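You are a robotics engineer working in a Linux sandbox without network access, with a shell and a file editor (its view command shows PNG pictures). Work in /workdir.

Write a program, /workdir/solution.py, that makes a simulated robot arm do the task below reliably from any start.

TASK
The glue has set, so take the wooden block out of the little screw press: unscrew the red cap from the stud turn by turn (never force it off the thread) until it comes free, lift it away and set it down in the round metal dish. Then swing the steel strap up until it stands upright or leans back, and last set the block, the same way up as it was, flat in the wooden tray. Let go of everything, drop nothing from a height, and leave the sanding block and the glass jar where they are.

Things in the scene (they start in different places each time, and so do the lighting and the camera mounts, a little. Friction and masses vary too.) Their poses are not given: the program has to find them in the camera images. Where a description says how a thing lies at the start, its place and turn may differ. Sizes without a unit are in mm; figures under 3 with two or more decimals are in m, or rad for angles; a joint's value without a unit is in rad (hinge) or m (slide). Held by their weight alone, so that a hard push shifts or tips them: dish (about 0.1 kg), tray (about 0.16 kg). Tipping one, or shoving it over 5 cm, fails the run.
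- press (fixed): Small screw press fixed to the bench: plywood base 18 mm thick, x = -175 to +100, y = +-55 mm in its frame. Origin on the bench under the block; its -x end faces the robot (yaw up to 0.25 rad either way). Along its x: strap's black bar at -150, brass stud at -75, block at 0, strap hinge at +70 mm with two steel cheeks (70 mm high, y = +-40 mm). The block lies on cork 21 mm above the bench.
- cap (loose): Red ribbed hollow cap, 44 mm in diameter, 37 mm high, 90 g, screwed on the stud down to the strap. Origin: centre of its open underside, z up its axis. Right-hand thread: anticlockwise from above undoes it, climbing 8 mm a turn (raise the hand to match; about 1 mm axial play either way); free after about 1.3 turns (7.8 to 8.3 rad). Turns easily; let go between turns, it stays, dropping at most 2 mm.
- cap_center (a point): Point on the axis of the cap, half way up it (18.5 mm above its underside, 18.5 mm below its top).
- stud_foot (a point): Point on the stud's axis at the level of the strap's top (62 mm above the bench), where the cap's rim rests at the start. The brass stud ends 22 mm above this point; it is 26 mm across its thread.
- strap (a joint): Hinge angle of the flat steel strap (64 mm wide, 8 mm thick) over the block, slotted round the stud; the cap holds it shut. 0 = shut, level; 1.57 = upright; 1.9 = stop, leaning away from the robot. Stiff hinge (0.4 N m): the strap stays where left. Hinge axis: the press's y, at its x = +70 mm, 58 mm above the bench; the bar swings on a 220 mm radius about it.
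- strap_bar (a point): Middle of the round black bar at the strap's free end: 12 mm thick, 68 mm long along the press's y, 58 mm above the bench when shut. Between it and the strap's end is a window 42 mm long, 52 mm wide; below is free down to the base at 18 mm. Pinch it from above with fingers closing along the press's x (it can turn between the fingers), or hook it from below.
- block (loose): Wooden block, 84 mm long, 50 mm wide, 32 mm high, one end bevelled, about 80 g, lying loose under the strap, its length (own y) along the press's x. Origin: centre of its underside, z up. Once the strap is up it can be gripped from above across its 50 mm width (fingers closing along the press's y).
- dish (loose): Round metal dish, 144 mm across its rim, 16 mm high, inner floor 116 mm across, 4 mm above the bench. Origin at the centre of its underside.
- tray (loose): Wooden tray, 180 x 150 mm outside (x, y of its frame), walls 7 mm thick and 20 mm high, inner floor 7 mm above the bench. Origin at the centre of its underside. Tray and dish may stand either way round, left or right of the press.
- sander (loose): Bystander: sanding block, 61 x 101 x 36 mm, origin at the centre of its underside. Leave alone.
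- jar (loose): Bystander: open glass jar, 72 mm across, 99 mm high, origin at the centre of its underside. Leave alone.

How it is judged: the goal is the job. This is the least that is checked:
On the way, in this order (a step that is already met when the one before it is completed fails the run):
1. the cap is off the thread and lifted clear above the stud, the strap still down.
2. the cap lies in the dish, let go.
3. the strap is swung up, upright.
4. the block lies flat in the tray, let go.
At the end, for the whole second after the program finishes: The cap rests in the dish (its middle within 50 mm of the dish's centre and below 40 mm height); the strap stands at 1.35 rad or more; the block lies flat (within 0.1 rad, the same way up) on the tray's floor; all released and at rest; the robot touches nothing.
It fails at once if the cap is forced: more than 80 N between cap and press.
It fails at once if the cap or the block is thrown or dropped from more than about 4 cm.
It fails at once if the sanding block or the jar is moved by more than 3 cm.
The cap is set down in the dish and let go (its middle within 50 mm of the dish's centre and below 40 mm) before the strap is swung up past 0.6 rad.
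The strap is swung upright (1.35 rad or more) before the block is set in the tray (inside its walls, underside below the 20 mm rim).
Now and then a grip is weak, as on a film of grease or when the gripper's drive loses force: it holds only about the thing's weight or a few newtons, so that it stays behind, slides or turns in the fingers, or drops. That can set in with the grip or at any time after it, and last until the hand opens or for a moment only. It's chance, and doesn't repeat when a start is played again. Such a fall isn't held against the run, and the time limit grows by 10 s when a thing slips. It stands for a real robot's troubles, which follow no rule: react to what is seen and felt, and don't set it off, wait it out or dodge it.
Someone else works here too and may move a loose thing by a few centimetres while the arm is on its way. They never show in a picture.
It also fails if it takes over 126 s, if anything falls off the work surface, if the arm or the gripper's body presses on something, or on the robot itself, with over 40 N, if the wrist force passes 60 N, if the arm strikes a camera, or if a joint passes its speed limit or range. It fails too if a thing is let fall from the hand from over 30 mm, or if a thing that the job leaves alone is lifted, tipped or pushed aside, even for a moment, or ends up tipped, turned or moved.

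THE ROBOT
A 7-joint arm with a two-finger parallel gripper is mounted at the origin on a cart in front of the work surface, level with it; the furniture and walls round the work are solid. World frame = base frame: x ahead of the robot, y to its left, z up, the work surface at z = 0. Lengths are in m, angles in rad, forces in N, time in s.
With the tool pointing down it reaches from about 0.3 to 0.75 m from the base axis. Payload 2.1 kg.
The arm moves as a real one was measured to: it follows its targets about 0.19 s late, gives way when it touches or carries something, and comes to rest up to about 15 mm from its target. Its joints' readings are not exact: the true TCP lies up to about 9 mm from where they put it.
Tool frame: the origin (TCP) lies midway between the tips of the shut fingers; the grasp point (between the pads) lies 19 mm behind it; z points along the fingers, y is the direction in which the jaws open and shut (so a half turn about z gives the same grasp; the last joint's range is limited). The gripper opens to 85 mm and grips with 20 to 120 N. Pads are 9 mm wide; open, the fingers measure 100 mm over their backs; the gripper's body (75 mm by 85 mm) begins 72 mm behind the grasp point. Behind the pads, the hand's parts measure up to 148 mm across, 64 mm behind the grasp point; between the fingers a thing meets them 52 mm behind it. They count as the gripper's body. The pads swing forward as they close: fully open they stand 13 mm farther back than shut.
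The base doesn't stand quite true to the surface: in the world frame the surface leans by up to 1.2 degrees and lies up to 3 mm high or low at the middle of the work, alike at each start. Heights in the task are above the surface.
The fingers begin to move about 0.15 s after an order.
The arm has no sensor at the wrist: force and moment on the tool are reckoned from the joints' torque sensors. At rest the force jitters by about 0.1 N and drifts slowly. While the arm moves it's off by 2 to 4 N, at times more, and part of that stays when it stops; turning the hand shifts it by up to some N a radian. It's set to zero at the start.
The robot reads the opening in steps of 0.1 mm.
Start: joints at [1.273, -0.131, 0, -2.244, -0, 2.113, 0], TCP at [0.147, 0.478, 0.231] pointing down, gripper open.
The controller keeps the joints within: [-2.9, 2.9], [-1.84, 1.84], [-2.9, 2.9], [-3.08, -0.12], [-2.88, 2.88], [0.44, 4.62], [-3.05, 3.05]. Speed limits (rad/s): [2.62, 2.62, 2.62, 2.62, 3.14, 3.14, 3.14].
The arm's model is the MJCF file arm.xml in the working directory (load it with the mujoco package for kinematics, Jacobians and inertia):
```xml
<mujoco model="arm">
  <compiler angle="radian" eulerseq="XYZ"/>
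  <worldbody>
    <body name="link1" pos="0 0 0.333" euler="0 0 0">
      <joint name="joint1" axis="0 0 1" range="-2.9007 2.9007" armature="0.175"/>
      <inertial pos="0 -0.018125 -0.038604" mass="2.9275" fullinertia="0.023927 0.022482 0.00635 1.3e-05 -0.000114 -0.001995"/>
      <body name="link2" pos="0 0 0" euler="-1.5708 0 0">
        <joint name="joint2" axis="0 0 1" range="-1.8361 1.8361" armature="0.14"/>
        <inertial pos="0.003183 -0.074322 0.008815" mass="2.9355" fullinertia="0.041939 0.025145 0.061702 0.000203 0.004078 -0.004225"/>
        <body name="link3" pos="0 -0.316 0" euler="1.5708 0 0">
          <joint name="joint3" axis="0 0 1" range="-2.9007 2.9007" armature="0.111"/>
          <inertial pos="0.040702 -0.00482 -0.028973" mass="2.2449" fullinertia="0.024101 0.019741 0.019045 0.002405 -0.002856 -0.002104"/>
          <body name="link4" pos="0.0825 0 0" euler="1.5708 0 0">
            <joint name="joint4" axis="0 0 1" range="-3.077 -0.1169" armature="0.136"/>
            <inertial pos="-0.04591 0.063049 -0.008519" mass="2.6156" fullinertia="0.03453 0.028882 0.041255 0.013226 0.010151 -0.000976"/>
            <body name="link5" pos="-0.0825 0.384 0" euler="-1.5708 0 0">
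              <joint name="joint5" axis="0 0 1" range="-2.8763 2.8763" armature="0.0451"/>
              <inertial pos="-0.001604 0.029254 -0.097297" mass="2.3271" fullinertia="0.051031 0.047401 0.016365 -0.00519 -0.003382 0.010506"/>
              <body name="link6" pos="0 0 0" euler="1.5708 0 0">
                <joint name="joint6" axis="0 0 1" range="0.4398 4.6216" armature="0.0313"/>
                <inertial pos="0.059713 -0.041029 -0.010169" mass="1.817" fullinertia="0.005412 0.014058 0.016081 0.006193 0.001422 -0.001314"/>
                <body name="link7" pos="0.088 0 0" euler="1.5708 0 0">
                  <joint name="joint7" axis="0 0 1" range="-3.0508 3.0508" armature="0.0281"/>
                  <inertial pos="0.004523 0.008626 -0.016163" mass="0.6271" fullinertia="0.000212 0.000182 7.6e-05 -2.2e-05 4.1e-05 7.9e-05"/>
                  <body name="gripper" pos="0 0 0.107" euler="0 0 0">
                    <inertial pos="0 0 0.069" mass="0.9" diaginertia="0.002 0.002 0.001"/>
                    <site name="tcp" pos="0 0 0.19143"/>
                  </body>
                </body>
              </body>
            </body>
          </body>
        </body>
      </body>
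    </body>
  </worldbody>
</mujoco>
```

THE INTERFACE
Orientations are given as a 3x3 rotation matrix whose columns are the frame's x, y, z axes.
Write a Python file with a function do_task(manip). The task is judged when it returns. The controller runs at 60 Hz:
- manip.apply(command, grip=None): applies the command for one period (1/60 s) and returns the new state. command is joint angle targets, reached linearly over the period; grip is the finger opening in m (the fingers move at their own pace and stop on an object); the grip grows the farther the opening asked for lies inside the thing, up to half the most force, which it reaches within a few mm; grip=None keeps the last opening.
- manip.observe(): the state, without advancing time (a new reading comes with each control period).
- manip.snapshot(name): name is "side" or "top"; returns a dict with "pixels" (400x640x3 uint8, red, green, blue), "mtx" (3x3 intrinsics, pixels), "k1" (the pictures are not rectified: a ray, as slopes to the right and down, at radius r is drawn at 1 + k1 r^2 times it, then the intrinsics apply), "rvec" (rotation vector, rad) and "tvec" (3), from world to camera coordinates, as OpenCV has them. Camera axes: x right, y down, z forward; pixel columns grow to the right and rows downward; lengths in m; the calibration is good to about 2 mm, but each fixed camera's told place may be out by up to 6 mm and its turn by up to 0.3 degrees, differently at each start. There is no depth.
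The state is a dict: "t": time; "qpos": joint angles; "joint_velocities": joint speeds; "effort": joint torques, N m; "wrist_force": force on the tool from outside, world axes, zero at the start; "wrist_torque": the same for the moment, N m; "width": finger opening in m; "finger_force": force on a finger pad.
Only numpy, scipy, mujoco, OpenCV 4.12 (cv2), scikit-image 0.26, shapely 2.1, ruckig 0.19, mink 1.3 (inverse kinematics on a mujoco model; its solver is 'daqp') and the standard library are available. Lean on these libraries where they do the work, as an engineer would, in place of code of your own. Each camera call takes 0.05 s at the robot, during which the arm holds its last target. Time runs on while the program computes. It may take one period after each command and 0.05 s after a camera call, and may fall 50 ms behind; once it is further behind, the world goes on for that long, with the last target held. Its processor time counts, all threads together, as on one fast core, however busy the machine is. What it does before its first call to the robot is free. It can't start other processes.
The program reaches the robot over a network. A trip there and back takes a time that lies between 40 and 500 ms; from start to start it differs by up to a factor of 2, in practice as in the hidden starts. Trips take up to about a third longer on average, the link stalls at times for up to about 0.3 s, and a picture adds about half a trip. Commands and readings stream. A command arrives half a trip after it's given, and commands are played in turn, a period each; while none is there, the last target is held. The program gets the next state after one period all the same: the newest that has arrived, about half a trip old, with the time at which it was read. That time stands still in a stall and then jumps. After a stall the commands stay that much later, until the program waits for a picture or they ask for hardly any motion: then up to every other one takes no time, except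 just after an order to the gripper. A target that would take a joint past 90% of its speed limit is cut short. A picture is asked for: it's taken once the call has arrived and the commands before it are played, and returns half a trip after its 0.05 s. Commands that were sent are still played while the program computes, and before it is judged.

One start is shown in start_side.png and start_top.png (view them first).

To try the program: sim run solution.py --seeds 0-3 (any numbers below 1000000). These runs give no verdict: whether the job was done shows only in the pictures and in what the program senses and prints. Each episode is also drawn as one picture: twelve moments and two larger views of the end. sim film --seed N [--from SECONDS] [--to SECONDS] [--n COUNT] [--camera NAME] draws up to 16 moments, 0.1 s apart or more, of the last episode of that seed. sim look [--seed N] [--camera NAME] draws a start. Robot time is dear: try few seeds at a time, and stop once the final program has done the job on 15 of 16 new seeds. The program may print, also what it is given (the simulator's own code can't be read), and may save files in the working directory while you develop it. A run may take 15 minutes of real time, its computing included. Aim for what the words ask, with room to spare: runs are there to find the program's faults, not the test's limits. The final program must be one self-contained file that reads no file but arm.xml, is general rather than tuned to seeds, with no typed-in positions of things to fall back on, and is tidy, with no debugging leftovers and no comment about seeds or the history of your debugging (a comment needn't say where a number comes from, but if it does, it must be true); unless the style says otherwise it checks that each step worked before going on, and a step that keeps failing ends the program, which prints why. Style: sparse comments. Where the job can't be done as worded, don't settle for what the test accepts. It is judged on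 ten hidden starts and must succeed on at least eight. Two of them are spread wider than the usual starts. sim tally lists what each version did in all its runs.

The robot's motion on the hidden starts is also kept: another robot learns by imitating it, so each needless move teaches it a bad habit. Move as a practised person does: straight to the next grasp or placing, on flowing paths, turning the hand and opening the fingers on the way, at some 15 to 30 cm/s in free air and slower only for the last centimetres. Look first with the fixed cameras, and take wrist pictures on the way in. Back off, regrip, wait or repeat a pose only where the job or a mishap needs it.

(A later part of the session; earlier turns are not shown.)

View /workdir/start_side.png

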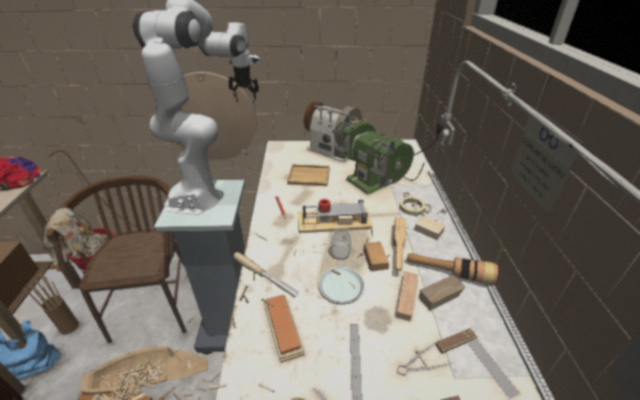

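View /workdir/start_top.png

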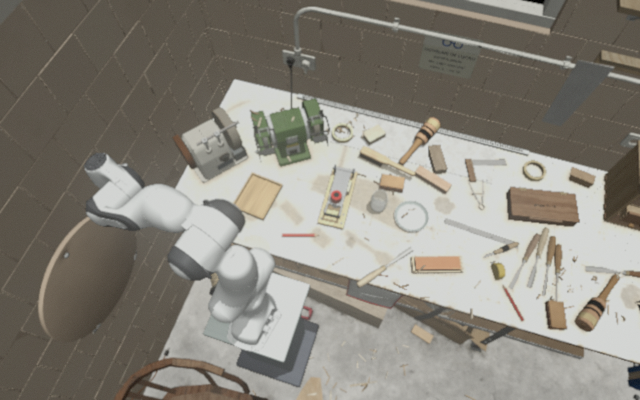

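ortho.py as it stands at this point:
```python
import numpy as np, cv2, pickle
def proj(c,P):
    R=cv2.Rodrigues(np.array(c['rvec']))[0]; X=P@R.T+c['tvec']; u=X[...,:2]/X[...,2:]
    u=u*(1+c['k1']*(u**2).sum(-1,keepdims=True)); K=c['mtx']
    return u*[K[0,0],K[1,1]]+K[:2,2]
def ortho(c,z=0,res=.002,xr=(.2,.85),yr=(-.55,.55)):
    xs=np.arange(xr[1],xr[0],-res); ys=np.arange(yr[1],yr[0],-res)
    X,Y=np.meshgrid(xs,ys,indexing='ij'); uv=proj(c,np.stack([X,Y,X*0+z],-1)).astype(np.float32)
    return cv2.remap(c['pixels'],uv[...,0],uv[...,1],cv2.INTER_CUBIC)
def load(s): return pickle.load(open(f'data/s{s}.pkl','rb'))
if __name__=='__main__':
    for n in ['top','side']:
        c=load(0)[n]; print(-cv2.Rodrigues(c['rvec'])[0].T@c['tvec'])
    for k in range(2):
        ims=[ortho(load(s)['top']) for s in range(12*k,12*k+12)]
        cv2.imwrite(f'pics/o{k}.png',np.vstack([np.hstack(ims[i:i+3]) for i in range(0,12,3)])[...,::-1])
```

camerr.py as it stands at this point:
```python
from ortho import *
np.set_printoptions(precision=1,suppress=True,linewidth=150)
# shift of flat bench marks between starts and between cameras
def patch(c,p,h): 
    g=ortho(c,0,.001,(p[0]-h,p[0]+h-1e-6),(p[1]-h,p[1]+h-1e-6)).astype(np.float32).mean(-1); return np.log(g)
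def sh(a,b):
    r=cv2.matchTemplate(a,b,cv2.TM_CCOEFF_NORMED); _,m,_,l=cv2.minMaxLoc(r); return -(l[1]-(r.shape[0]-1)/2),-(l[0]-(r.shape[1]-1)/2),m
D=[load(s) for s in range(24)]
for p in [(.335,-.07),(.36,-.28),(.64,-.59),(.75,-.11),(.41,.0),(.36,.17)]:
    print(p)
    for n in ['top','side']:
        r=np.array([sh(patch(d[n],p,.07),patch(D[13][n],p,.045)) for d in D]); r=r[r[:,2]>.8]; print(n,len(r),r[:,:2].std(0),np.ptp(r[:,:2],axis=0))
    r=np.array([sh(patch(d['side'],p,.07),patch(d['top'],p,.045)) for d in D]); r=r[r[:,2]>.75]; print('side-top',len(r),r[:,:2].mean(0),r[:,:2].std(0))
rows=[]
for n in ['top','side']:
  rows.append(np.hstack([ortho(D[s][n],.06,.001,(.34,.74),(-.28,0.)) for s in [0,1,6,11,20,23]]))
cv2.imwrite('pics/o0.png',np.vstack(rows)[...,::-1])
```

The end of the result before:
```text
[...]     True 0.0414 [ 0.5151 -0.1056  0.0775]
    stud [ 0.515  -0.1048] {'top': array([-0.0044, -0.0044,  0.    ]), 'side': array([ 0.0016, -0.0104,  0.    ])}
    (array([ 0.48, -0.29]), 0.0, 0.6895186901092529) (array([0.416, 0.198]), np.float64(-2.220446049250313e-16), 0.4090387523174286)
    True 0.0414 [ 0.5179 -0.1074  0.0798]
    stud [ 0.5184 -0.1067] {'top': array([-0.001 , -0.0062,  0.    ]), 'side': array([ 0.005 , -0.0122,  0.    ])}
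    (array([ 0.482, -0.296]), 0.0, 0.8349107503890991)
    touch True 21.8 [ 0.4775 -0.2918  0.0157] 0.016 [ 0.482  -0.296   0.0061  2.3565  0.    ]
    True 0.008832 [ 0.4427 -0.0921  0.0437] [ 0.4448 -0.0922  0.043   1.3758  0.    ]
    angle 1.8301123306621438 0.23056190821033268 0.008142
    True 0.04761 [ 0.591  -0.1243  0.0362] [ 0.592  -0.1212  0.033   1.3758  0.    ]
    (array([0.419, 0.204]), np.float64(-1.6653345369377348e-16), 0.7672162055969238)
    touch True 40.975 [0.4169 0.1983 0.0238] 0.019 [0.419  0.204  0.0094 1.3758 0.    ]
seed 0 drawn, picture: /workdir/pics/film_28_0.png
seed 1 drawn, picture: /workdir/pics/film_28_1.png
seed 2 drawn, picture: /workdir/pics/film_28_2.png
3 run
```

```bash
cd /workdir; cat > shots.py <<'E'
from ortho import *
import sys
def run(s): return pickle.load(open(f'data/run{s}.pkl','rb'))
if __name__=='__main__':
    L,S=run(sys.argv[1]); ims=[]
    for c in S:
        u=proj(c,np.array([.5,-.11,.08])).astype(int)
        im=cv2.resize(c['pixels'][u[1]-85:u[1]+95,u[0]-120:u[0]+120],None,fx=2,fy=2,interpolation=cv2.INTER_CUBIC)
        cv2.putText(im,'%.1f'%c['t'],(5,20),0,.7,(255,0,0),2); ims.append(im)
    while len(ims)%4: ims.append(ims[0]*0)
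    cv2.imwrite('pics/o0.png',np.vstack([np.hstack(ims[i:i+4]) for i in range(0,len(ims),4)])[...,::-1])
E
python3 shots.py 1
```

View /workdir/pics/o0.png

View /workdir/pics/film_28_2.png

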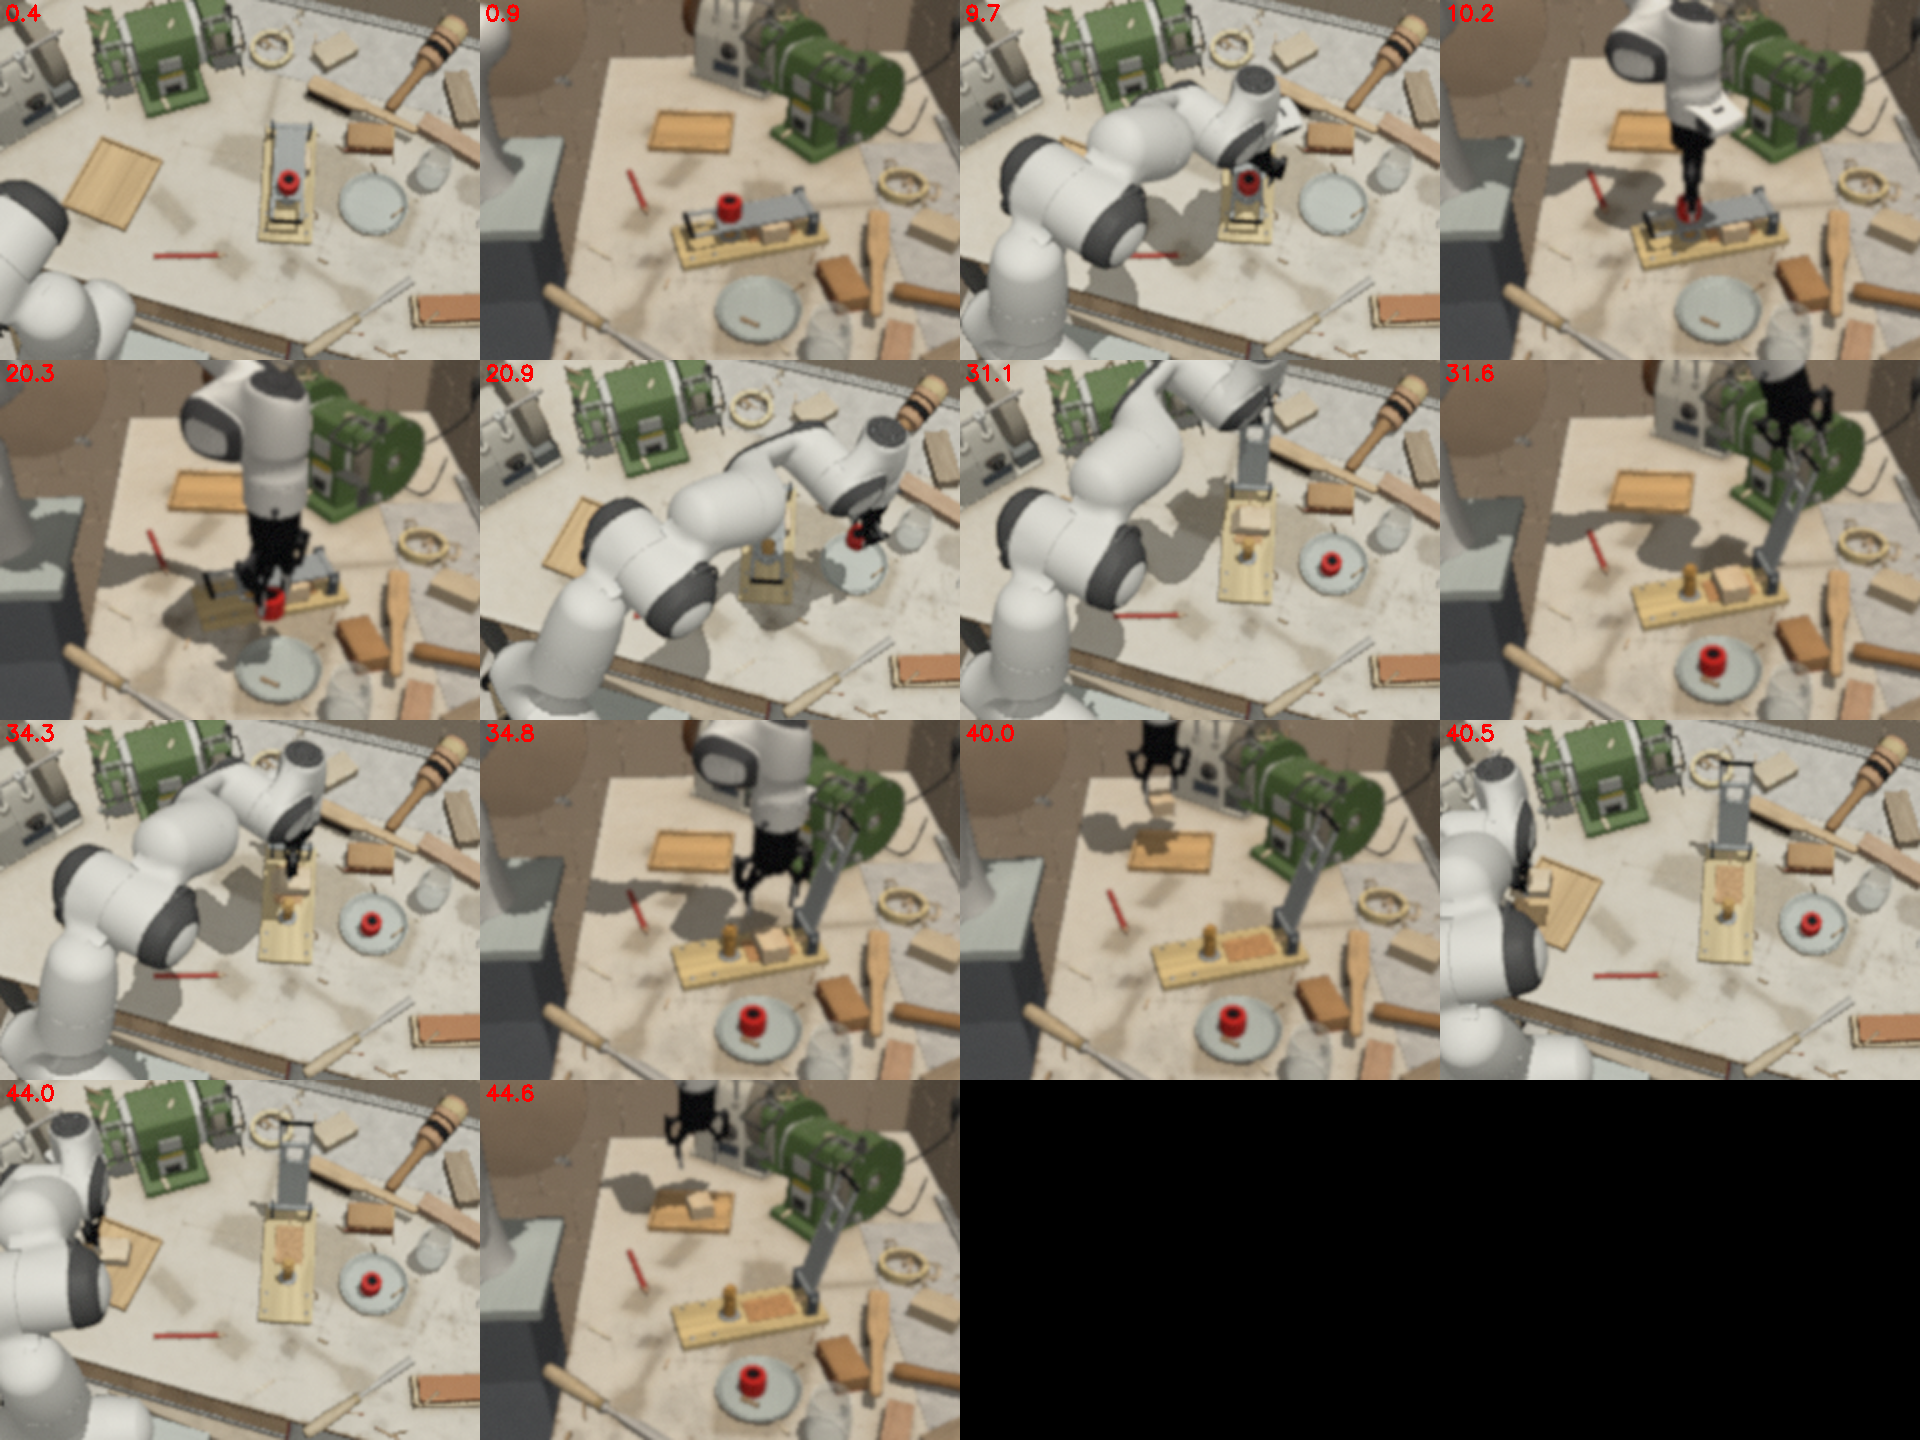

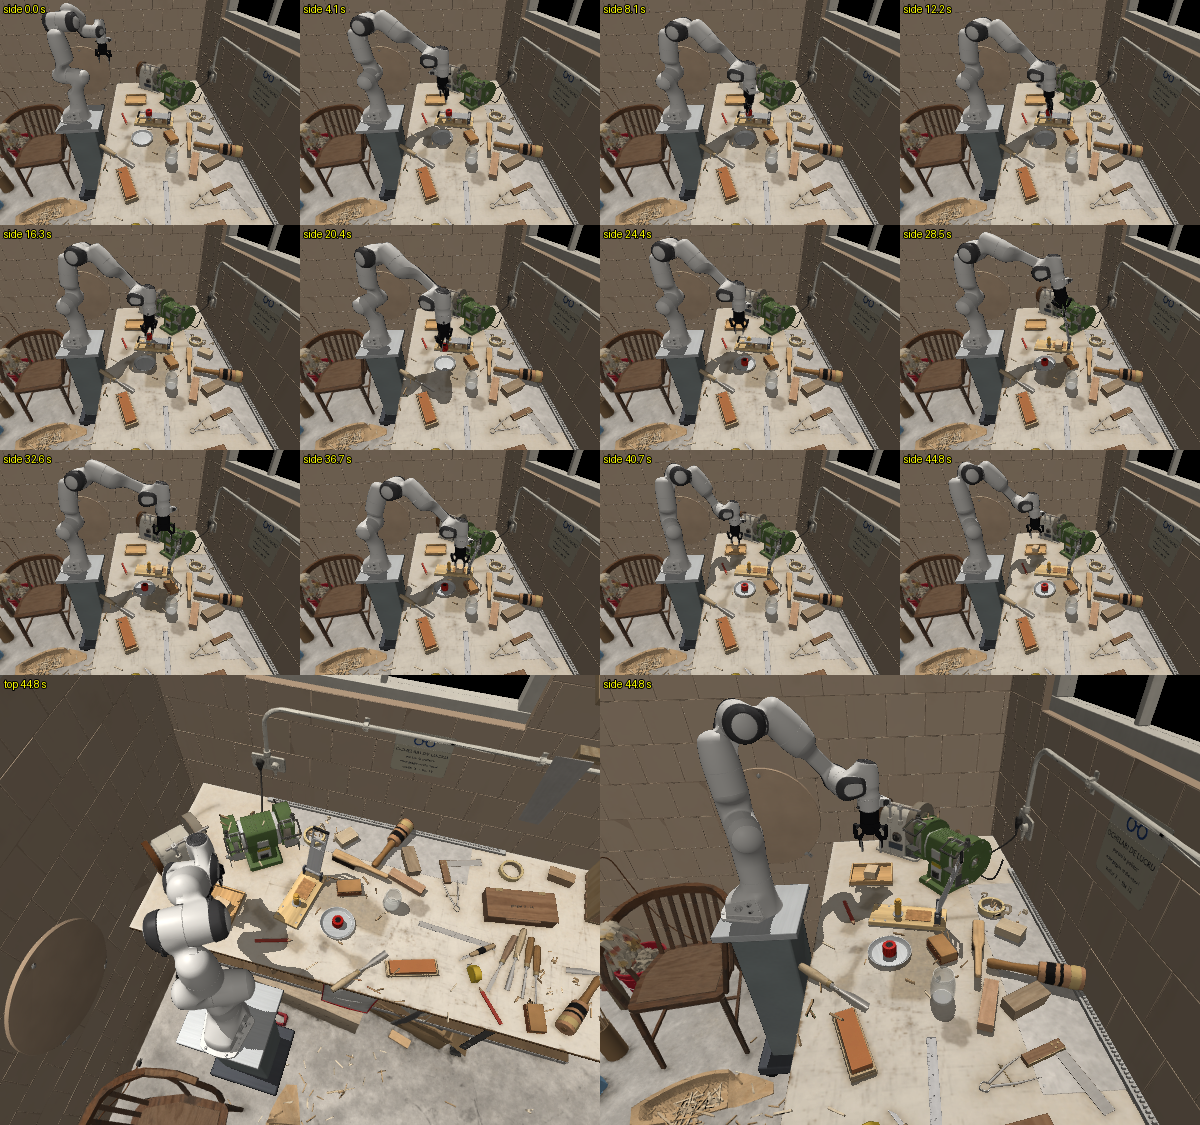

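```bash
cd /workdir; cat > tr.py <<'E'
from shots import *
import mujoco
np.set_printoptions(precision=1,suppress=True,linewidth=200,sign=' ',floatmode='fixed')
m=mujoco.MjModel.from_xml_path('arm.xml'); d=mujoco.MjData(m)
def fk(q): d.qpos[:]=q; mujoco.mj_kinematics(m,d); return d.site_xpos[0]*1e3, d.site_xmat[0].reshape(3,3).copy()
if __name__=='__main__':
  L,S=run(sys.argv[1]); a,b,k=map(float,sys.argv[2:5])
  for l in L[::int(k)]:
    if a<=l['t']<=b:
        c,_=fk(l['cmd']); p,R=fk(l['qpos']); print('%.2f'%l['t'],c,p,'lean',R[:2,2]*100,'j7 %.2f %.2f'%(l['cmd'][6],l['qpos'][6]),'F',l['wrist_force'],'g %.0f w %.1f %.0f'%(l['grip']*1e3,l['width']*1e3,l['finger_force']))
E
python3 tr.py 1 3.5 44 15; python3 - <<'E'
from shots import *
rows=[]
for s in range(3):
    L,S=run(s); r=[]
    for c in S[6:10]:
        u=proj(c,np.array([.6,-.15,.12])).astype(int)
        r.append(cv2.resize(c['pixels'][u[1]-55:u[1]+40,u[0]-45:u[0]+45],None,fx=5,fy=5,interpolation=cv2.INTER_CUBIC))
    rows.append(np.hstack(r))
cv2.imwrite('pics/o1.png',np.vstack(rows)[...,::-1])
E
```

View /workdir/pics/o1.png

```text
3.66 [433.8 -69.5 162.2] [ 361.2   60.9  182.9] lean [-0.5  0.7] j7 2.19 1.62 F [-7.4  7.5 -0.6] g 85 w 85.0 0
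3.87 [ 465.9 -130.8  154.4] [ 384.2   10.2  176.7] lean [ 0.1  0.7] j7 2.48 1.82 F [-6.8  9.1 -0.2] g 85 w 85.0 0
4.15 [ 495.4 -187.2  147.2] [418.8 -58.0 169.9] lean [ 0.3  0.4] j7 2.77 2.11 F [-4.1 10.1 -0.1] g 85 w 85.0 0
4.41 [ 508.0 -211.4  141.0] [ 449.4 -118.1  162.4] lean [-0.1  0.3] j7 2.89 2.40 F [-2.7 10.3 -0.4] g 85 w 85.0 0
4.58 [ 508.5 -212.3  118.1] [ 470.5 -157.7  157.6] lean [-0.0  0.1] j7 2.90 2.60 F [-0.7  9.3  0.1] g 85 w 85.0 0
4.80 [ 508.5 -212.3   93.3] [ 493.3 -198.6  149.9] lean [ 0.2 -0.2] j7 2.90 2.79 F [ 1.3  8.6  0.6] g 85 w 85.0 0
5.16 [ 508.5 -212.3   74.7] [ 503.1 -211.7  126.2] lean [-1.3  0.3] j7 2.90 2.88 F [ 1.1  8.5  1.6] g 85 w 85.0 0
5.38 [ 508.5 -212.3   74.0] [ 506.2 -212.1  105.0] lean [-1.4  0.3] j7 2.90 2.88 F [ 1.1  8.7  1.1] g 23 w 85.0 0
5.65 [ 508.5 -212.3   74.0] [ 506.4 -212.3   80.1] lean [-1.7  0.4] j7 2.90 2.88 F [ 0.1  8.3 -0.1] g 23 w 85.0 0
5.91 [ 508.5 -212.3   74.0] [ 506.1 -212.3   74.4] lean [-2.0  0.5] j7 2.90 2.89 F [ 0.3  8.0  0.5] g 23 w 71.6 0
6.15 [ 508.5 -212.3   74.0] [ 506.1 -219.6   77.0] lean [-1.3 -0.2] j7 2.90 2.89 F [ 0.2  7.2  0.4] g 23 w 40.6 61
6.36 [ 507.8 -216.6   74.0] [ 506.6 -218.1   76.8] lean [-1.3 -0.1] j7 2.89 2.89 F [-1.3  6.4  2.3] g 23 w 40.6 61
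6.65 [ 507.4 -219.7   74.1] [ 506.6 -218.1   76.8] lean [-1.3 -0.1] j7 2.81 2.89 F [-1.3  6.4  2.3] g 23 w 40.6 61
6.91 [ 507.4 -219.7   74.5] [ 506.5 -218.4   76.8] lean [-1.3 -0.1] j7 2.46 2.89 F [-0.0  8.8  2.3] g 23 w 40.6 61
7.16 [ 507.4 -219.7   75.2] [ 506.3 -218.9   76.8] lean [-1.3 -0.1] j7 1.97 2.82 F [-1.2  8.1  3.0] g 23 w 40.6 61
7.38 [ 507.4 -219.7   75.8] [ 505.8 -220.4   76.9] lean [-1.3 -0.1] j7 1.47 2.55 F [-1.8  7.0  3.8] g 23 w 40.6 61
7.63 [ 507.4 -219.7   76.4] [ 505.6 -223.8   77.3] lean [-0.9 -0.3] j7 0.97 2.06 F [-0.9  6.6 -1.1] g 23 w 40.6 61
7.91 [ 507.4 -219.7   77.1] [ 508.8 -225.6   78.5] lean [ 0.1 -0.7] j7 0.48 1.52 F [-2.8  4.4 -1.4] g 23 w 40.6 61
8.14 [ 507.4 -219.7   77.7] [ 511.6 -226.4   80.0] lean [ 0.8 -1.0] j7 -0.01 1.06 F [-2.3  4.8 -1.3] g 23 w 40.6 61
8.38 [ 507.4 -219.7   78.0] [ 514.0 -225.4   80.5] lean [ 1.2 -1.1] j7 -0.28 0.66 F [-3.5  1.6 -1.5] g 23 w 40.6 60
8.62 [ 507.4 -219.7   78.1] [ 516.1 -224.1   81.1] lean [ 1.6 -1.1] j7 -0.31 0.19 F [-2.7  1.5 -1.8] g 23 w 40.6 61
8.88 [ 515.1 -222.7   80.7] [ 517.2 -222.4   81.3] lean [ 1.7 -1.1] j7 -0.31 -0.17 F [-2.4  1.1 -0.3] g 75 w 40.6 61
10.31 [ 516.8 -223.4   81.3] [ 519.1 -222.4   82.7] lean [ 1.7 -1.1] j7 -0.31 -0.30 F [-6.8  0.9  0.2] g 75 w 74.9 0
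10.57 [ 516.5 -223.2   81.2] [ 519.1 -222.4   82.7] lean [ 1.7 -1.1] j7 -0.17 -0.30 F [-6.7  0.9  0.3] g 75 w 74.9 0
10.83 [ 515.7 -222.7   80.8] [ 519.1 -222.4   82.7] lean [ 1.7 -1.1] j7 0.25 -0.30 F [-6.7  0.9  0.2] g 75 w 74.9 0
11.07 [ 514.8 -222.0   80.3] [ 519.0 -222.6   82.7] lean [ 1.7 -1.1] j7 0.74 -0.25 F [-6.4  1.4  0.1] g 75 w 74.9 0
11.32 [ 513.8 -221.4   79.8] [ 518.8 -222.8   82.5] lean [ 1.7 -1.1] j7 1.24 0.05 F [-7.1  1.9 -0.2] g 75 w 74.9 0
11.54 [ 512.9 -220.8   79.3] [ 518.7 -222.7   82.2] lean [ 1.6 -1.0] j7 1.74 0.46 F [-7.5  4.1 -0.1] g 75 w 74.9 0
11.83 [ 512.0 -220.1   78.7] [ 518.4 -222.6   81.7] lean [ 1.5 -1.0] j7 2.23 1.04 F [-7.5  6.0  0.0] g 75 w 74.9 0
12.07 [ 511.1 -219.5   78.3] [ 518.1 -222.5   81.2] lean [ 1.4 -0.9] j7 2.69 1.52 F [-5.0  8.1  0.4] g 75 w 74.9 0
12.22 [ 510.7 -219.3   78.1] [ 517.8 -222.4   80.9] lean [ 1.3 -0.9] j7 2.88 1.82 F [-4.5  9.9  0.5] g 75 w 74.9 0
12.54 [ 510.7 -219.3   78.1] [ 517.0 -222.0   80.2] lean [ 1.1 -0.8] j7 2.89 2.44 F [-1.3  9.6  1.3] g 23 w 74.9 0
12.80 [ 510.7 -219.3   78.1] [ 516.1 -221.6   79.4] lean [ 0.9 -0.8] j7 2.89 2.78 F [-0.5  9.1  0.7] g 23 w 74.9 0
13.08 [ 510.7 -219.3   78.1] [ 516.0 -221.6   79.3] lean [ 0.9 -0.7] j7 2.89 2.87 F [ 0.8  8.5  0.5] g 23 w 64.0 0
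13.28 [ 510.7 -219.3   78.1] [ 516.2 -221.7   79.8] lean [ 1.0 -0.8] j7 2.89 2.88 F [ 0.7  8.7  1.4] g 23 w 40.8 60
13.55 [ 510.5 -220.8   78.1] [ 516.2 -221.7   79.8] lean [ 1.0 -0.8] j7 2.88 2.88 F [ 1.1  8.4  1.6] g 23 w 40.8 61
13.81 [ 510.5 -220.8   78.3] [ 516.2 -221.7   79.8] lean [ 1.0 -0.8] j7 2.73 2.88 F [ 1.1  8.4  1.6] g 23 w 40.8 61
14.07 [ 510.5 -220.8   78.8] [ 516.2 -221.7   79.8] lean [ 1.0 -0.8] j7 2.29 2.88 F [ 1.1  8.5  1.7] g 23 w 40.8 61
14.31 [ 510.5 -220.8   79.5] [ 516.2 -221.7   79.8] lean [ 1.0 -0.8] j7 1.79 2.78 F [ 0.7  9.2  2.9] g 23 w 40.8 61
14.57 [ 510.5 -220.8   80.1] [ 516.7 -221.0   80.1] lean [ 1.1 -0.8] j7 1.29 2.46 F [-0.3 11.5  3.4] g 23 w 40.8 61
14.78 [ 510.5 -220.8   80.7] [ 516.8 -219.6   80.6] lean [ 1.0 -0.7] j7 0.79 2.09 F [-3.2 12.9  4.5] g 23 w 40.8 61
15.08 [ 510.5 -220.8   81.4] [ 515.2 -218.1   81.3] lean [ 0.4 -0.4] j7 0.30 1.51 F [-7.3 11.9  4.2] g 23 w 40.8 61
15.33 [ 510.5 -220.8   82.0] [ 513.8 -217.4   81.9] lean [-0.1 -0.2] j7 -0.20 1.02 F [-11.4   9.2   5.9] g 23 w 40.8 61
15.53 [ 510.5 -220.8   82.6] [ 512.5 -217.5   82.4] lean [-0.4 -0.1] j7 -0.70 0.62 F [-12.4   7.6   6.1] g 23 w 40.8 61
15.82 [ 510.5 -220.8   83.3] [ 510.9 -218.4   83.1] lean [-0.8  0.0] j7 -1.20 0.06 F [-13.4   5.0   4.6] g 23 w 40.8 61
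16.07 [ 510.5 -220.8   83.9] [ 510.0 -220.6   83.8] lean [-0.8 -0.1] j7 -1.70 -0.44 F [-9.5  0.1  4.4] g 23 w 40.8 61
16.32 [ 510.5 -220.8   84.6] [ 510.1 -221.9   84.5] lean [-0.6 -0.1] j7 -2.20 -0.96 F [-5.0 -1.7  2.9] g 23 w 40.8 61
16.57 [ 510.5 -220.8   85.1] [ 510.7 -222.9   85.2] lean [-0.5 -0.2] j7 -2.66 -1.47 F [-1.6 -1.3  2.0] g 23 w 40.8 61
16.82 [ 510.5 -220.8   85.4] [ 511.5 -223.4   85.9] lean [-0.3 -0.3] j7 -2.85 -1.98 F [ 0.5 -0.9  1.3] g 23 w 40.8 61
17.08 [ 510.5 -220.8   85.4] [ 512.5 -223.9   86.7] lean [-0.1 -0.4] j7 -2.86 -2.47 F [ 4.8  2.4 -0.7] g 23 w 40.8 61
17.32 [ 510.5 -220.8   92.7] [ 513.3 -223.7   87.2] lean [ 0.0 -0.4] j7 -2.86 -2.76 F [ 5.5  4.6 -1.0] g 23 w 40.8 61
17.57 [ 510.5 -220.8  103.4] [ 513.5 -223.4   87.2] lean [ 0.1 -0.4] j7 -2.86 -2.84 F [ 5.5  4.8 -1.2] g 23 w 40.8 61
17.79 [ 510.5 -220.8  103.4] [ 513.8 -223.4   87.4] lean [ 0.1 -0.4] j7 -2.86 -2.85 F [ 3.5  6.0 -1.3] g 23 w 40.8 61
17.99 [ 510.5 -220.8  103.4] [ 514.3 -223.6   90.4] lean [ 0.3 -0.5] j7 -2.86 -2.85 F [ 1.8  6.4 -1.2] g 23 w 40.8 61
18.28 [ 510.5 -220.8  105.0] [ 514.6 -223.7   97.2] lean [ 0.7 -0.7] j7 -2.86 -2.85 F [ 2.2  5.6 -0.5] g 23 w 40.8 61
18.51 [ 510.5 -220.8  128.2] [ 514.5 -223.7   97.3] lean [ 0.7 -0.7] j7 -2.86 -2.85 F [ 2.0  5.5 -0.8] g 23 w 40.8 61
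18.82 [ 512.5 -230.8  142.8] [ 514.0 -223.5   98.1] lean [ 0.5 -0.6] j7 -2.87 -2.85 F [ 2.2  5.4 -1.3] g 23 w 40.8 61
19.07 [ 522.0 -278.8  140.6] [ 514.2 -223.6  117.0] lean [ 0.1 -0.4] j7 -2.88 -2.85 F [ 2.3  4.4 -1.4] g 23 w 40.8 61
19.30 [ 535.2 -345.5  137.4] [ 516.2 -224.9  136.9] lean [ 0.7 -0.7] j7 -2.90 -2.85 F [ 2.6  5.8 -0.5] g 23 w 40.8 61
19.56 [ 543.7 -388.3  135.3] [ 517.1 -251.1  143.2] lean [ 1.2 -1.0] j7 -2.90 -2.86 F [ 2.3  6.2 -0.8] g 23 w 40.8 61
20.90 [ 545.0 -395.0  135.0] [ 544.3 -395.3  133.3] lean [ 0.6 -1.2] j7 -2.90 -2.89 F [ 2.1  4.4 -1.5] g 23 w 40.8 61
21.14 [ 545.7 -395.5  120.7] [ 544.3 -395.3  133.3] lean [ 0.6 -1.2] j7 -2.90 -2.89 F [ 2.1  4.4 -1.5] g 23 w 40.8 61
21.40 [ 547.6 -396.7   84.2] [ 544.3 -395.3  133.2] lean [ 0.6 -1.2] j7 -2.90 -2.89 F [ 2.1  4.5 -1.3] g 23 w 40.8 61
21.60 [ 549.4 -398.0   47.0] [ 542.7 -394.2  126.8] lean [-0.2 -0.6] j7 -2.90 -2.89 F [ 2.9  4.3 -0.0] g 23 w 40.8 61
21.79 [ 550.9 -398.9   18.3] [ 541.3 -393.2  105.5] lean [-1.4  0.3] j7 -2.90 -2.89 F [ 3.3  5.2 -0.5] g 23 w 40.8 61
22.04 [ 551.0 -399.0   12.7] [ 543.4 -394.7   65.1] lean [-1.7  0.5] j7 -2.90 -2.89 F [ 2.4  4.6 -1.4] g 23 w 40.8 61
22.38 [ 551.0 -399.0    7.8] [ 543.0 -394.4   19.7] lean [-2.1  0.7] j7 -2.90 -2.89 F [ 2.7  4.9 -1.1] g 23 w 40.8 61
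22.63 [ 542.8 -394.2   16.6] [ 544.2 -395.1   16.8] lean [-1.9  0.6] j7 -2.90 -2.89 F [ 0.1  7.0  8.0] g 65 w 40.8 62
22.89 [ 542.8 -394.2   17.3] [ 544.3 -395.2   16.8] lean [-1.9  0.6] j7 -2.90 -2.89 F [ 1.3  5.9  4.0] g 65 w 40.8 61
23.11 [ 542.8 -394.2   41.6] [ 544.3 -395.2   16.1] lean [-1.8  0.5] j7 -2.90 -2.89 F [ 2.1  5.3  0.7] g 65 w 64.7 0
23.32 [ 542.6 -393.9   91.6] [ 544.2 -395.0   15.8] lean [-1.8  0.5] j7 -2.90 -2.89 F [ 2.2  5.3  0.7] g 65 w 65.0 0
23.62 [ 530.7 -375.8  115.5] [ 548.6 -398.2   28.1] lean [-0.4 -0.5] j7 -2.83 -2.89 F [ 2.5  5.5 -0.9] g 45 w 65.0 0
23.88 [ 497.7 -325.6  115.0] [ 549.7 -399.0   76.9] lean [ 0.4 -1.0] j7 -2.64 -2.89 F [ 2.6  4.5 -0.2] g 45 w 65.0 0
24.12 [ 461.3 -269.9  113.7] [ 543.9 -391.0  115.0] lean [ 1.0 -1.3] j7 -2.42 -2.85 F [ 2.7  3.2  0.7] g 45 w 63.6 0
24.35 [ 441.8 -240.3  112.0] [ 521.5 -355.6  113.2] lean [-1.5  0.6] j7 -2.30 -2.74 F [ 2.3  3.6  0.1] g 45 w 45.0 0
24.63 [ 440.1 -237.6   92.0] [ 489.1 -301.3  107.2] lean [-2.3  1.1] j7 -2.29 -2.53 F [ 3.4  3.1 -0.7] g 45 w 45.0 0
24.88 [ 440.1 -237.6   67.3] [ 457.6 -253.2  108.3] lean [-2.5  1.1] j7 -2.29 -2.36 F [ 2.4  2.8  0.5] g 45 w 45.0 0
25.12 [ 440.1 -237.6   45.3] [ 443.5 -239.6  103.4] lean [-1.7  0.6] j7 -2.29 -2.31 F [ 3.0  3.0  0.4] g 45 w 45.0 0
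25.40 [ 440.1 -237.6   43.0] [ 439.2 -237.2   80.8] lean [-1.1  0.4] j7 -2.29 -2.30 F [ 2.0  2.9  0.3] g 45 w 45.0 0
25.62 [ 440.1 -237.6   43.0] [ 438.9 -236.9   58.3] lean [-1.2  0.4] j7 -2.29 -2.30 F [ 2.5  2.6 -0.5] g 0 w 45.0 0
25.90 [ 440.1 -237.6   43.0] [ 437.8 -236.3   43.5] lean [-1.7  0.7] j7 -2.29 -2.30 F [ 2.6  3.4 -0.5] g 0 w 43.6 0
26.04 [ 440.1 -237.6   43.0] [ 437.9 -236.4   43.4] lean [-1.7  0.7] j7 -2.29 -2.30 F [ 2.8  3.2 -0.1] g 0 w 22.9 0
26.40 [ 440.1 -237.6   43.9] [ 439.2 -236.3   43.7] lean [-1.3  0.6] j7 -2.29 -2.30 F [ 0.2  4.7  3.3] g 0 w 8.6 62
26.60 [ 440.9 -237.5   61.2] [ 439.3 -236.3   43.7] lean [-1.3  0.6] j7 -2.29 -2.30 F [ 0.2  4.7  3.3] g 0 w 8.6 62
26.80 [ 447.0 -236.1   97.9] [ 439.3 -236.3   43.7] lean [-1.3  0.6] j7 -2.29 -2.30 F [ 0.3  4.6  2.7] g 0 w 8.6 62
27.13 [ 460.3 -233.0  135.4] [ 439.4 -236.4   45.4] lean [-1.2  0.5] j7 -2.28 -2.30 F [ 0.1  3.6 -3.9] g 0 w 8.6 61
27.35 [ 480.0 -228.5  169.8] [ 439.5 -236.6   56.7] lean [-1.4  0.6] j7 -2.27 -2.30 F [ 0.0  2.7 -5.9] g 0 w 8.6 61
27.65 [ 505.5 -222.7  200.1] [ 444.9 -236.3   98.9] lean [-1.9  0.9] j7 -2.26 -2.30 F [-1.0  3.1 -6.1] g 0 w 8.6 60
27.89 [ 536.0 -215.7  225.3] [ 456.6 -234.3  135.6] lean [-1.0  0.5] j7 -2.25 -2.29 F [-2.3  3.3 -5.3] g 0 w 8.6 59
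28.12 [ 570.6 -207.8  244.6] [ 473.0 -231.1  167.9] lean [ 0.8  0.7] j7 -2.24 -2.28 F [-4.3  2.2 -2.6] g 0 w 8.6 59
28.29 [ 608.1 -199.2  257.4] [ 487.8 -228.1  189.4] lean [ 2.5  0.9] j7 -2.23 -2.27 F [-5.9  1.7 -0.9] g 0 w 8.6 59
28.65 [ 647.3 -190.2  263.2] [ 531.7 -218.5  232.6] lean [ 9.5  1.0] j7 -2.22 -2.25 F [-6.0  0.9  0.3] g 0 w 8.4 59
28.89 [ 686.9 -181.2  262.0] [ 566.0 -210.8  253.8] lean [ 14.5   1.7] j7 -2.23 -2.24 F [-6.0  1.5  3.6] g 0 w 8.3 59
29.09 [ 717.5 -174.2  256.0] [ 595.4 -203.9  266.0] lean [ 18.3   2.9] j7 -2.25 -2.23 F [-5.2  1.2  6.3] g 0 w 8.3 59
29.39 [ 725.5 -172.3  253.8] [ 645.3 -192.3  276.1] lean [ 25.7   5.0] j7 -2.25 -2.23 F [-5.4  0.7  8.9] g 0 w 8.1 59
29.59 [ 725.5 -172.3  253.8] [ 680.4 -183.9  276.1] lean [ 31.6   6.1] j7 -2.25 -2.23 F [-2.8  0.9 10.4] g 0 w 8.0 59
29.89 [ 725.5 -172.3  253.8] [ 712.4 -176.2  269.2] lean [ 36.4   7.3] j7 -2.25 -2.23 F [-2.0  1.0  9.1] g 0 w 8.0 60
30.14 [ 725.5 -172.3  253.8] [ 716.0 -175.3  268.2] lean [ 36.7   7.6] j7 -2.25 -2.23 F [-3.2  1.1  8.7] g 45 w 8.0 61
30.40 [ 716.0 -175.4  268.2] [ 716.0 -175.3  268.2] lean [ 36.7   7.6] j7 -2.26 -2.23 F [-3.1  1.2  8.7] g 45 w 8.0 61
31.78 [ 714.8 -175.6  271.1] [ 716.1 -174.7  266.5] lean [ 36.6   8.0] j7 -2.25 -2.23 F [-0.2  2.0  1.1] g 72 w 45.0 0
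32.01 [ 704.3 -177.8  297.6] [ 716.1 -174.7  266.5] lean [ 36.6   8.0] j7 -2.25 -2.23 F [-0.3  2.0  1.0] g 72 w 45.0 0
32.30 [ 687.4 -181.5  308.0] [ 716.1 -174.9  266.9] lean [ 36.6   7.9] j7 -2.23 -2.23 F [-0.3  2.0  0.7] g 72 w 71.9 0
32.53 [ 644.4 -191.1  281.8] [ 715.1 -178.2  282.9] lean [ 38.2   7.4] j7 -2.19 -2.23 F [-0.8  2.4  0.7] g 72 w 72.0 0
32.81 [ 595.4 -202.2  249.2] [ 698.3 -179.8  308.3] lean [ 36.6   8.2] j7 -2.15 -2.23 F [-0.1  2.6  2.0] g 72 w 72.0 0
33.01 [ 579.4 -205.8  205.6] [ 675.3 -185.3  296.8] lean [ 29.4   7.4] j7 -2.14 -2.22 F [ 0.2  1.8  2.2] g 72 w 72.0 0
33.30 [ 583.4 -204.9  145.0] [ 620.7 -198.0  256.4] lean [ 11.4   3.8] j7 -2.13 -2.18 F [ 1.5  2.2  1.2] g 72 w 72.0 0
33.52 [ 586.1 -204.2  107.1] [ 591.1 -202.6  226.4] lean [ 2.9  2.0] j7 -2.13 -2.16 F [ 0.6  2.8  0.6] g 72 w 72.0 0
34.89 [ 586.4 -204.2  102.8] [ 584.6 -202.7  100.8] lean [-1.2  2.1] j7 -2.13 -2.16 F [ 2.2  2.2  0.3] g 72 w 72.0 0
35.10 [ 586.4 -204.2   87.0] [ 584.6 -202.7  100.8] lean [-1.2  2.1] j7 -2.13 -2.16 F [ 2.2  2.2  0.3] g 72 w 72.0 0
35.35 [ 586.4 -204.2   62.2] [ 584.7 -202.7  100.8] lean [-1.2  2.1] j7 -2.13 -2.16 F [ 2.1  2.2  0.3] g 72 w 72.0 0
35.65 [ 586.4 -204.2   38.4] [ 585.9 -203.3   92.3] lean [-0.6  1.8] j7 -2.13 -2.16 F [ 1.9  2.3  0.8] g 72 w 72.0 0
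35.89 [ 586.4 -204.2   33.0] [ 584.9 -203.3   67.0] lean [-0.8  1.8] j7 -2.13 -2.16 F [ 1.5  2.4  0.3] g 72 w 72.0 0
36.14 [ 586.4 -204.2   33.0] [ 584.8 -203.4   43.5] lean [-1.0  1.8] j7 -2.13 -2.16 F [ 1.7  2.4  0.0] g 27 w 72.0 0
36.38 [ 586.4 -204.2   33.0] [ 584.1 -203.2   34.1] lean [-1.2  1.8] j7 -2.13 -2.16 F [ 1.2  2.8  0.2] g 27 w 72.0 0
36.61 [ 586.4 -204.2   33.0] [ 584.8 -203.3   34.7] lean [-1.0  1.7] j7 -2.13 -2.16 F [-4.5  4.3  8.8] g 27 w 47.9 49
36.90 [ 586.4 -204.2   37.2] [ 585.3 -203.4   35.3] lean [-0.9  1.7] j7 -2.13 -2.16 F [ 1.1  2.3 -0.5] g 27 w 47.3 65
37.13 [ 586.3 -204.2   74.3] [ 585.2 -203.4   35.2] lean [-0.9  1.7] j7 -2.13 -2.16 F [ 1.1  2.3 -0.4] g 27 w 47.3 65
37.37 [ 585.0 -201.3  120.8] [ 585.3 -203.4   35.3] lean [-0.9  1.7] j7 -2.13 -2.16 F [ 1.1  2.4 -0.6] g 27 w 47.3 65
37.56 [ 569.9 -168.3  133.2] [ 589.2 -204.7   44.8] lean [ 0.3  1.3] j7 -2.08 -2.16 F [ 1.4  2.7 -2.1] g 27 w 47.3 65
37.88 [ 541.8 -107.0  133.5] [ 593.1 -204.1  106.7] lean [ 1.3  1.2] j7 -1.99 -2.15 F [ 2.0  2.5 -0.1] g 27 w 47.3 65
38.13 [512.8 -43.5 133.9] [ 586.8 -179.1  132.7] lean [ 1.4  1.3] j7 -1.88 -2.12 F [ 2.9  1.6  0.2] g 27 w 47.3 65
38.38 [ 483.7   20.0  134.2] [ 560.1 -117.6  127.8] lean [-1.9  2.2] j7 -1.75 -2.03 F [ 3.5  0.8 -1.4] g 27 w 47.3 65
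38.63 [ 454.7   83.5  134.5] [531.5 -55.0 127.8] lean [-2.6  2.0] j7 -1.61 -1.93 F [ 3.3  2.2 -1.0] g 27 w 47.3 65
38.83 [ 428.0  141.9  134.9] [506.3  -3.0 129.1] lean [-2.9  1.7] j7 -1.48 -1.83 F [ 2.4  2.5 -0.9] g 27 w 47.3 65
38.92 [ 416.5  167.0  135.0] [ 495.7   18.5  129.5] lean [-3.0  1.5] j7 -1.41 -1.79 F [ 2.7  2.1 -0.8] g 27 w 47.3 65
40.64 [ 416.6  167.9  133.5] [ 418.1  170.7  132.4] lean [-2.8  0.5] j7 -1.41 -1.44 F [ 1.2  2.8 -1.1] g 27 w 47.3 65
40.92 [ 426.8  166.6  108.9] [ 418.1  170.7  132.4] lean [-2.8  0.5] j7 -1.42 -1.44 F [ 1.2  2.8 -1.1] g 27 w 47.3 65
41.10 [ 440.9  164.9   74.7] [ 418.4  170.8  132.2] lean [-2.6  0.5] j7 -1.44 -1.44 F [ 1.2  2.9 -0.9] g 27 w 47.3 65
41.38 [ 455.1  163.1   40.5] [ 421.9  170.0  122.8] lean [-1.3  1.0] j7 -1.45 -1.44 F [ 0.7  2.8  0.6] g 27 w 47.3 65
41.67 [ 463.7  162.0   19.6] [ 431.3  167.1   88.3] lean [-0.8  0.9] j7 -1.46 -1.44 F [ 0.8  2.6 -0.1] g 27 w 47.3 65
41.90 [ 464.0  162.0   14.7] [ 440.9  164.7   58.4] lean [-0.8  0.6] j7 -1.46 -1.44 F [ 1.5  2.3 -0.4] g 27 w 47.3 65
42.17 [ 464.0  162.0    9.8] [ 453.7  162.7   27.0] lean [-1.2  0.4] j7 -1.46 -1.45 F [ 2.1  2.2 -0.6] g 27 w 47.3 65
42.37 [ 454.2  162.6   25.7] [ 460.0  163.6   25.3] lean [-0.8  0.5] j7 -1.45 -1.45 F [-0.2  1.4  7.7] g 70 w 47.3 66
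42.66 [ 454.2  162.6   27.3] [ 461.4  163.8   25.2] lean [-0.5  0.6] j7 -1.45 -1.46 F [-0.5  1.5  8.5] g 70 w 47.3 66
42.92 [ 454.2  162.6   56.2] [ 460.0  163.3   23.8] lean [-0.7  0.5] j7 -1.45 -1.46 F [ 1.1  2.4 -0.2] g 70 w 70.0 0
43.17 [ 454.2  162.6  101.5] [ 459.5  163.1   23.6] lean [-0.8  0.5] j7 -1.45 -1.46 F [ 1.1  2.5 -0.2] g 70 w 70.0 0
43.37 [ 454.2  162.6  115.7] [ 461.8  163.9   29.2] lean [-0.1  0.8] j7 -1.45 -1.46 F [ 1.4  2.3 -1.2] g 70 w 70.0 0
```

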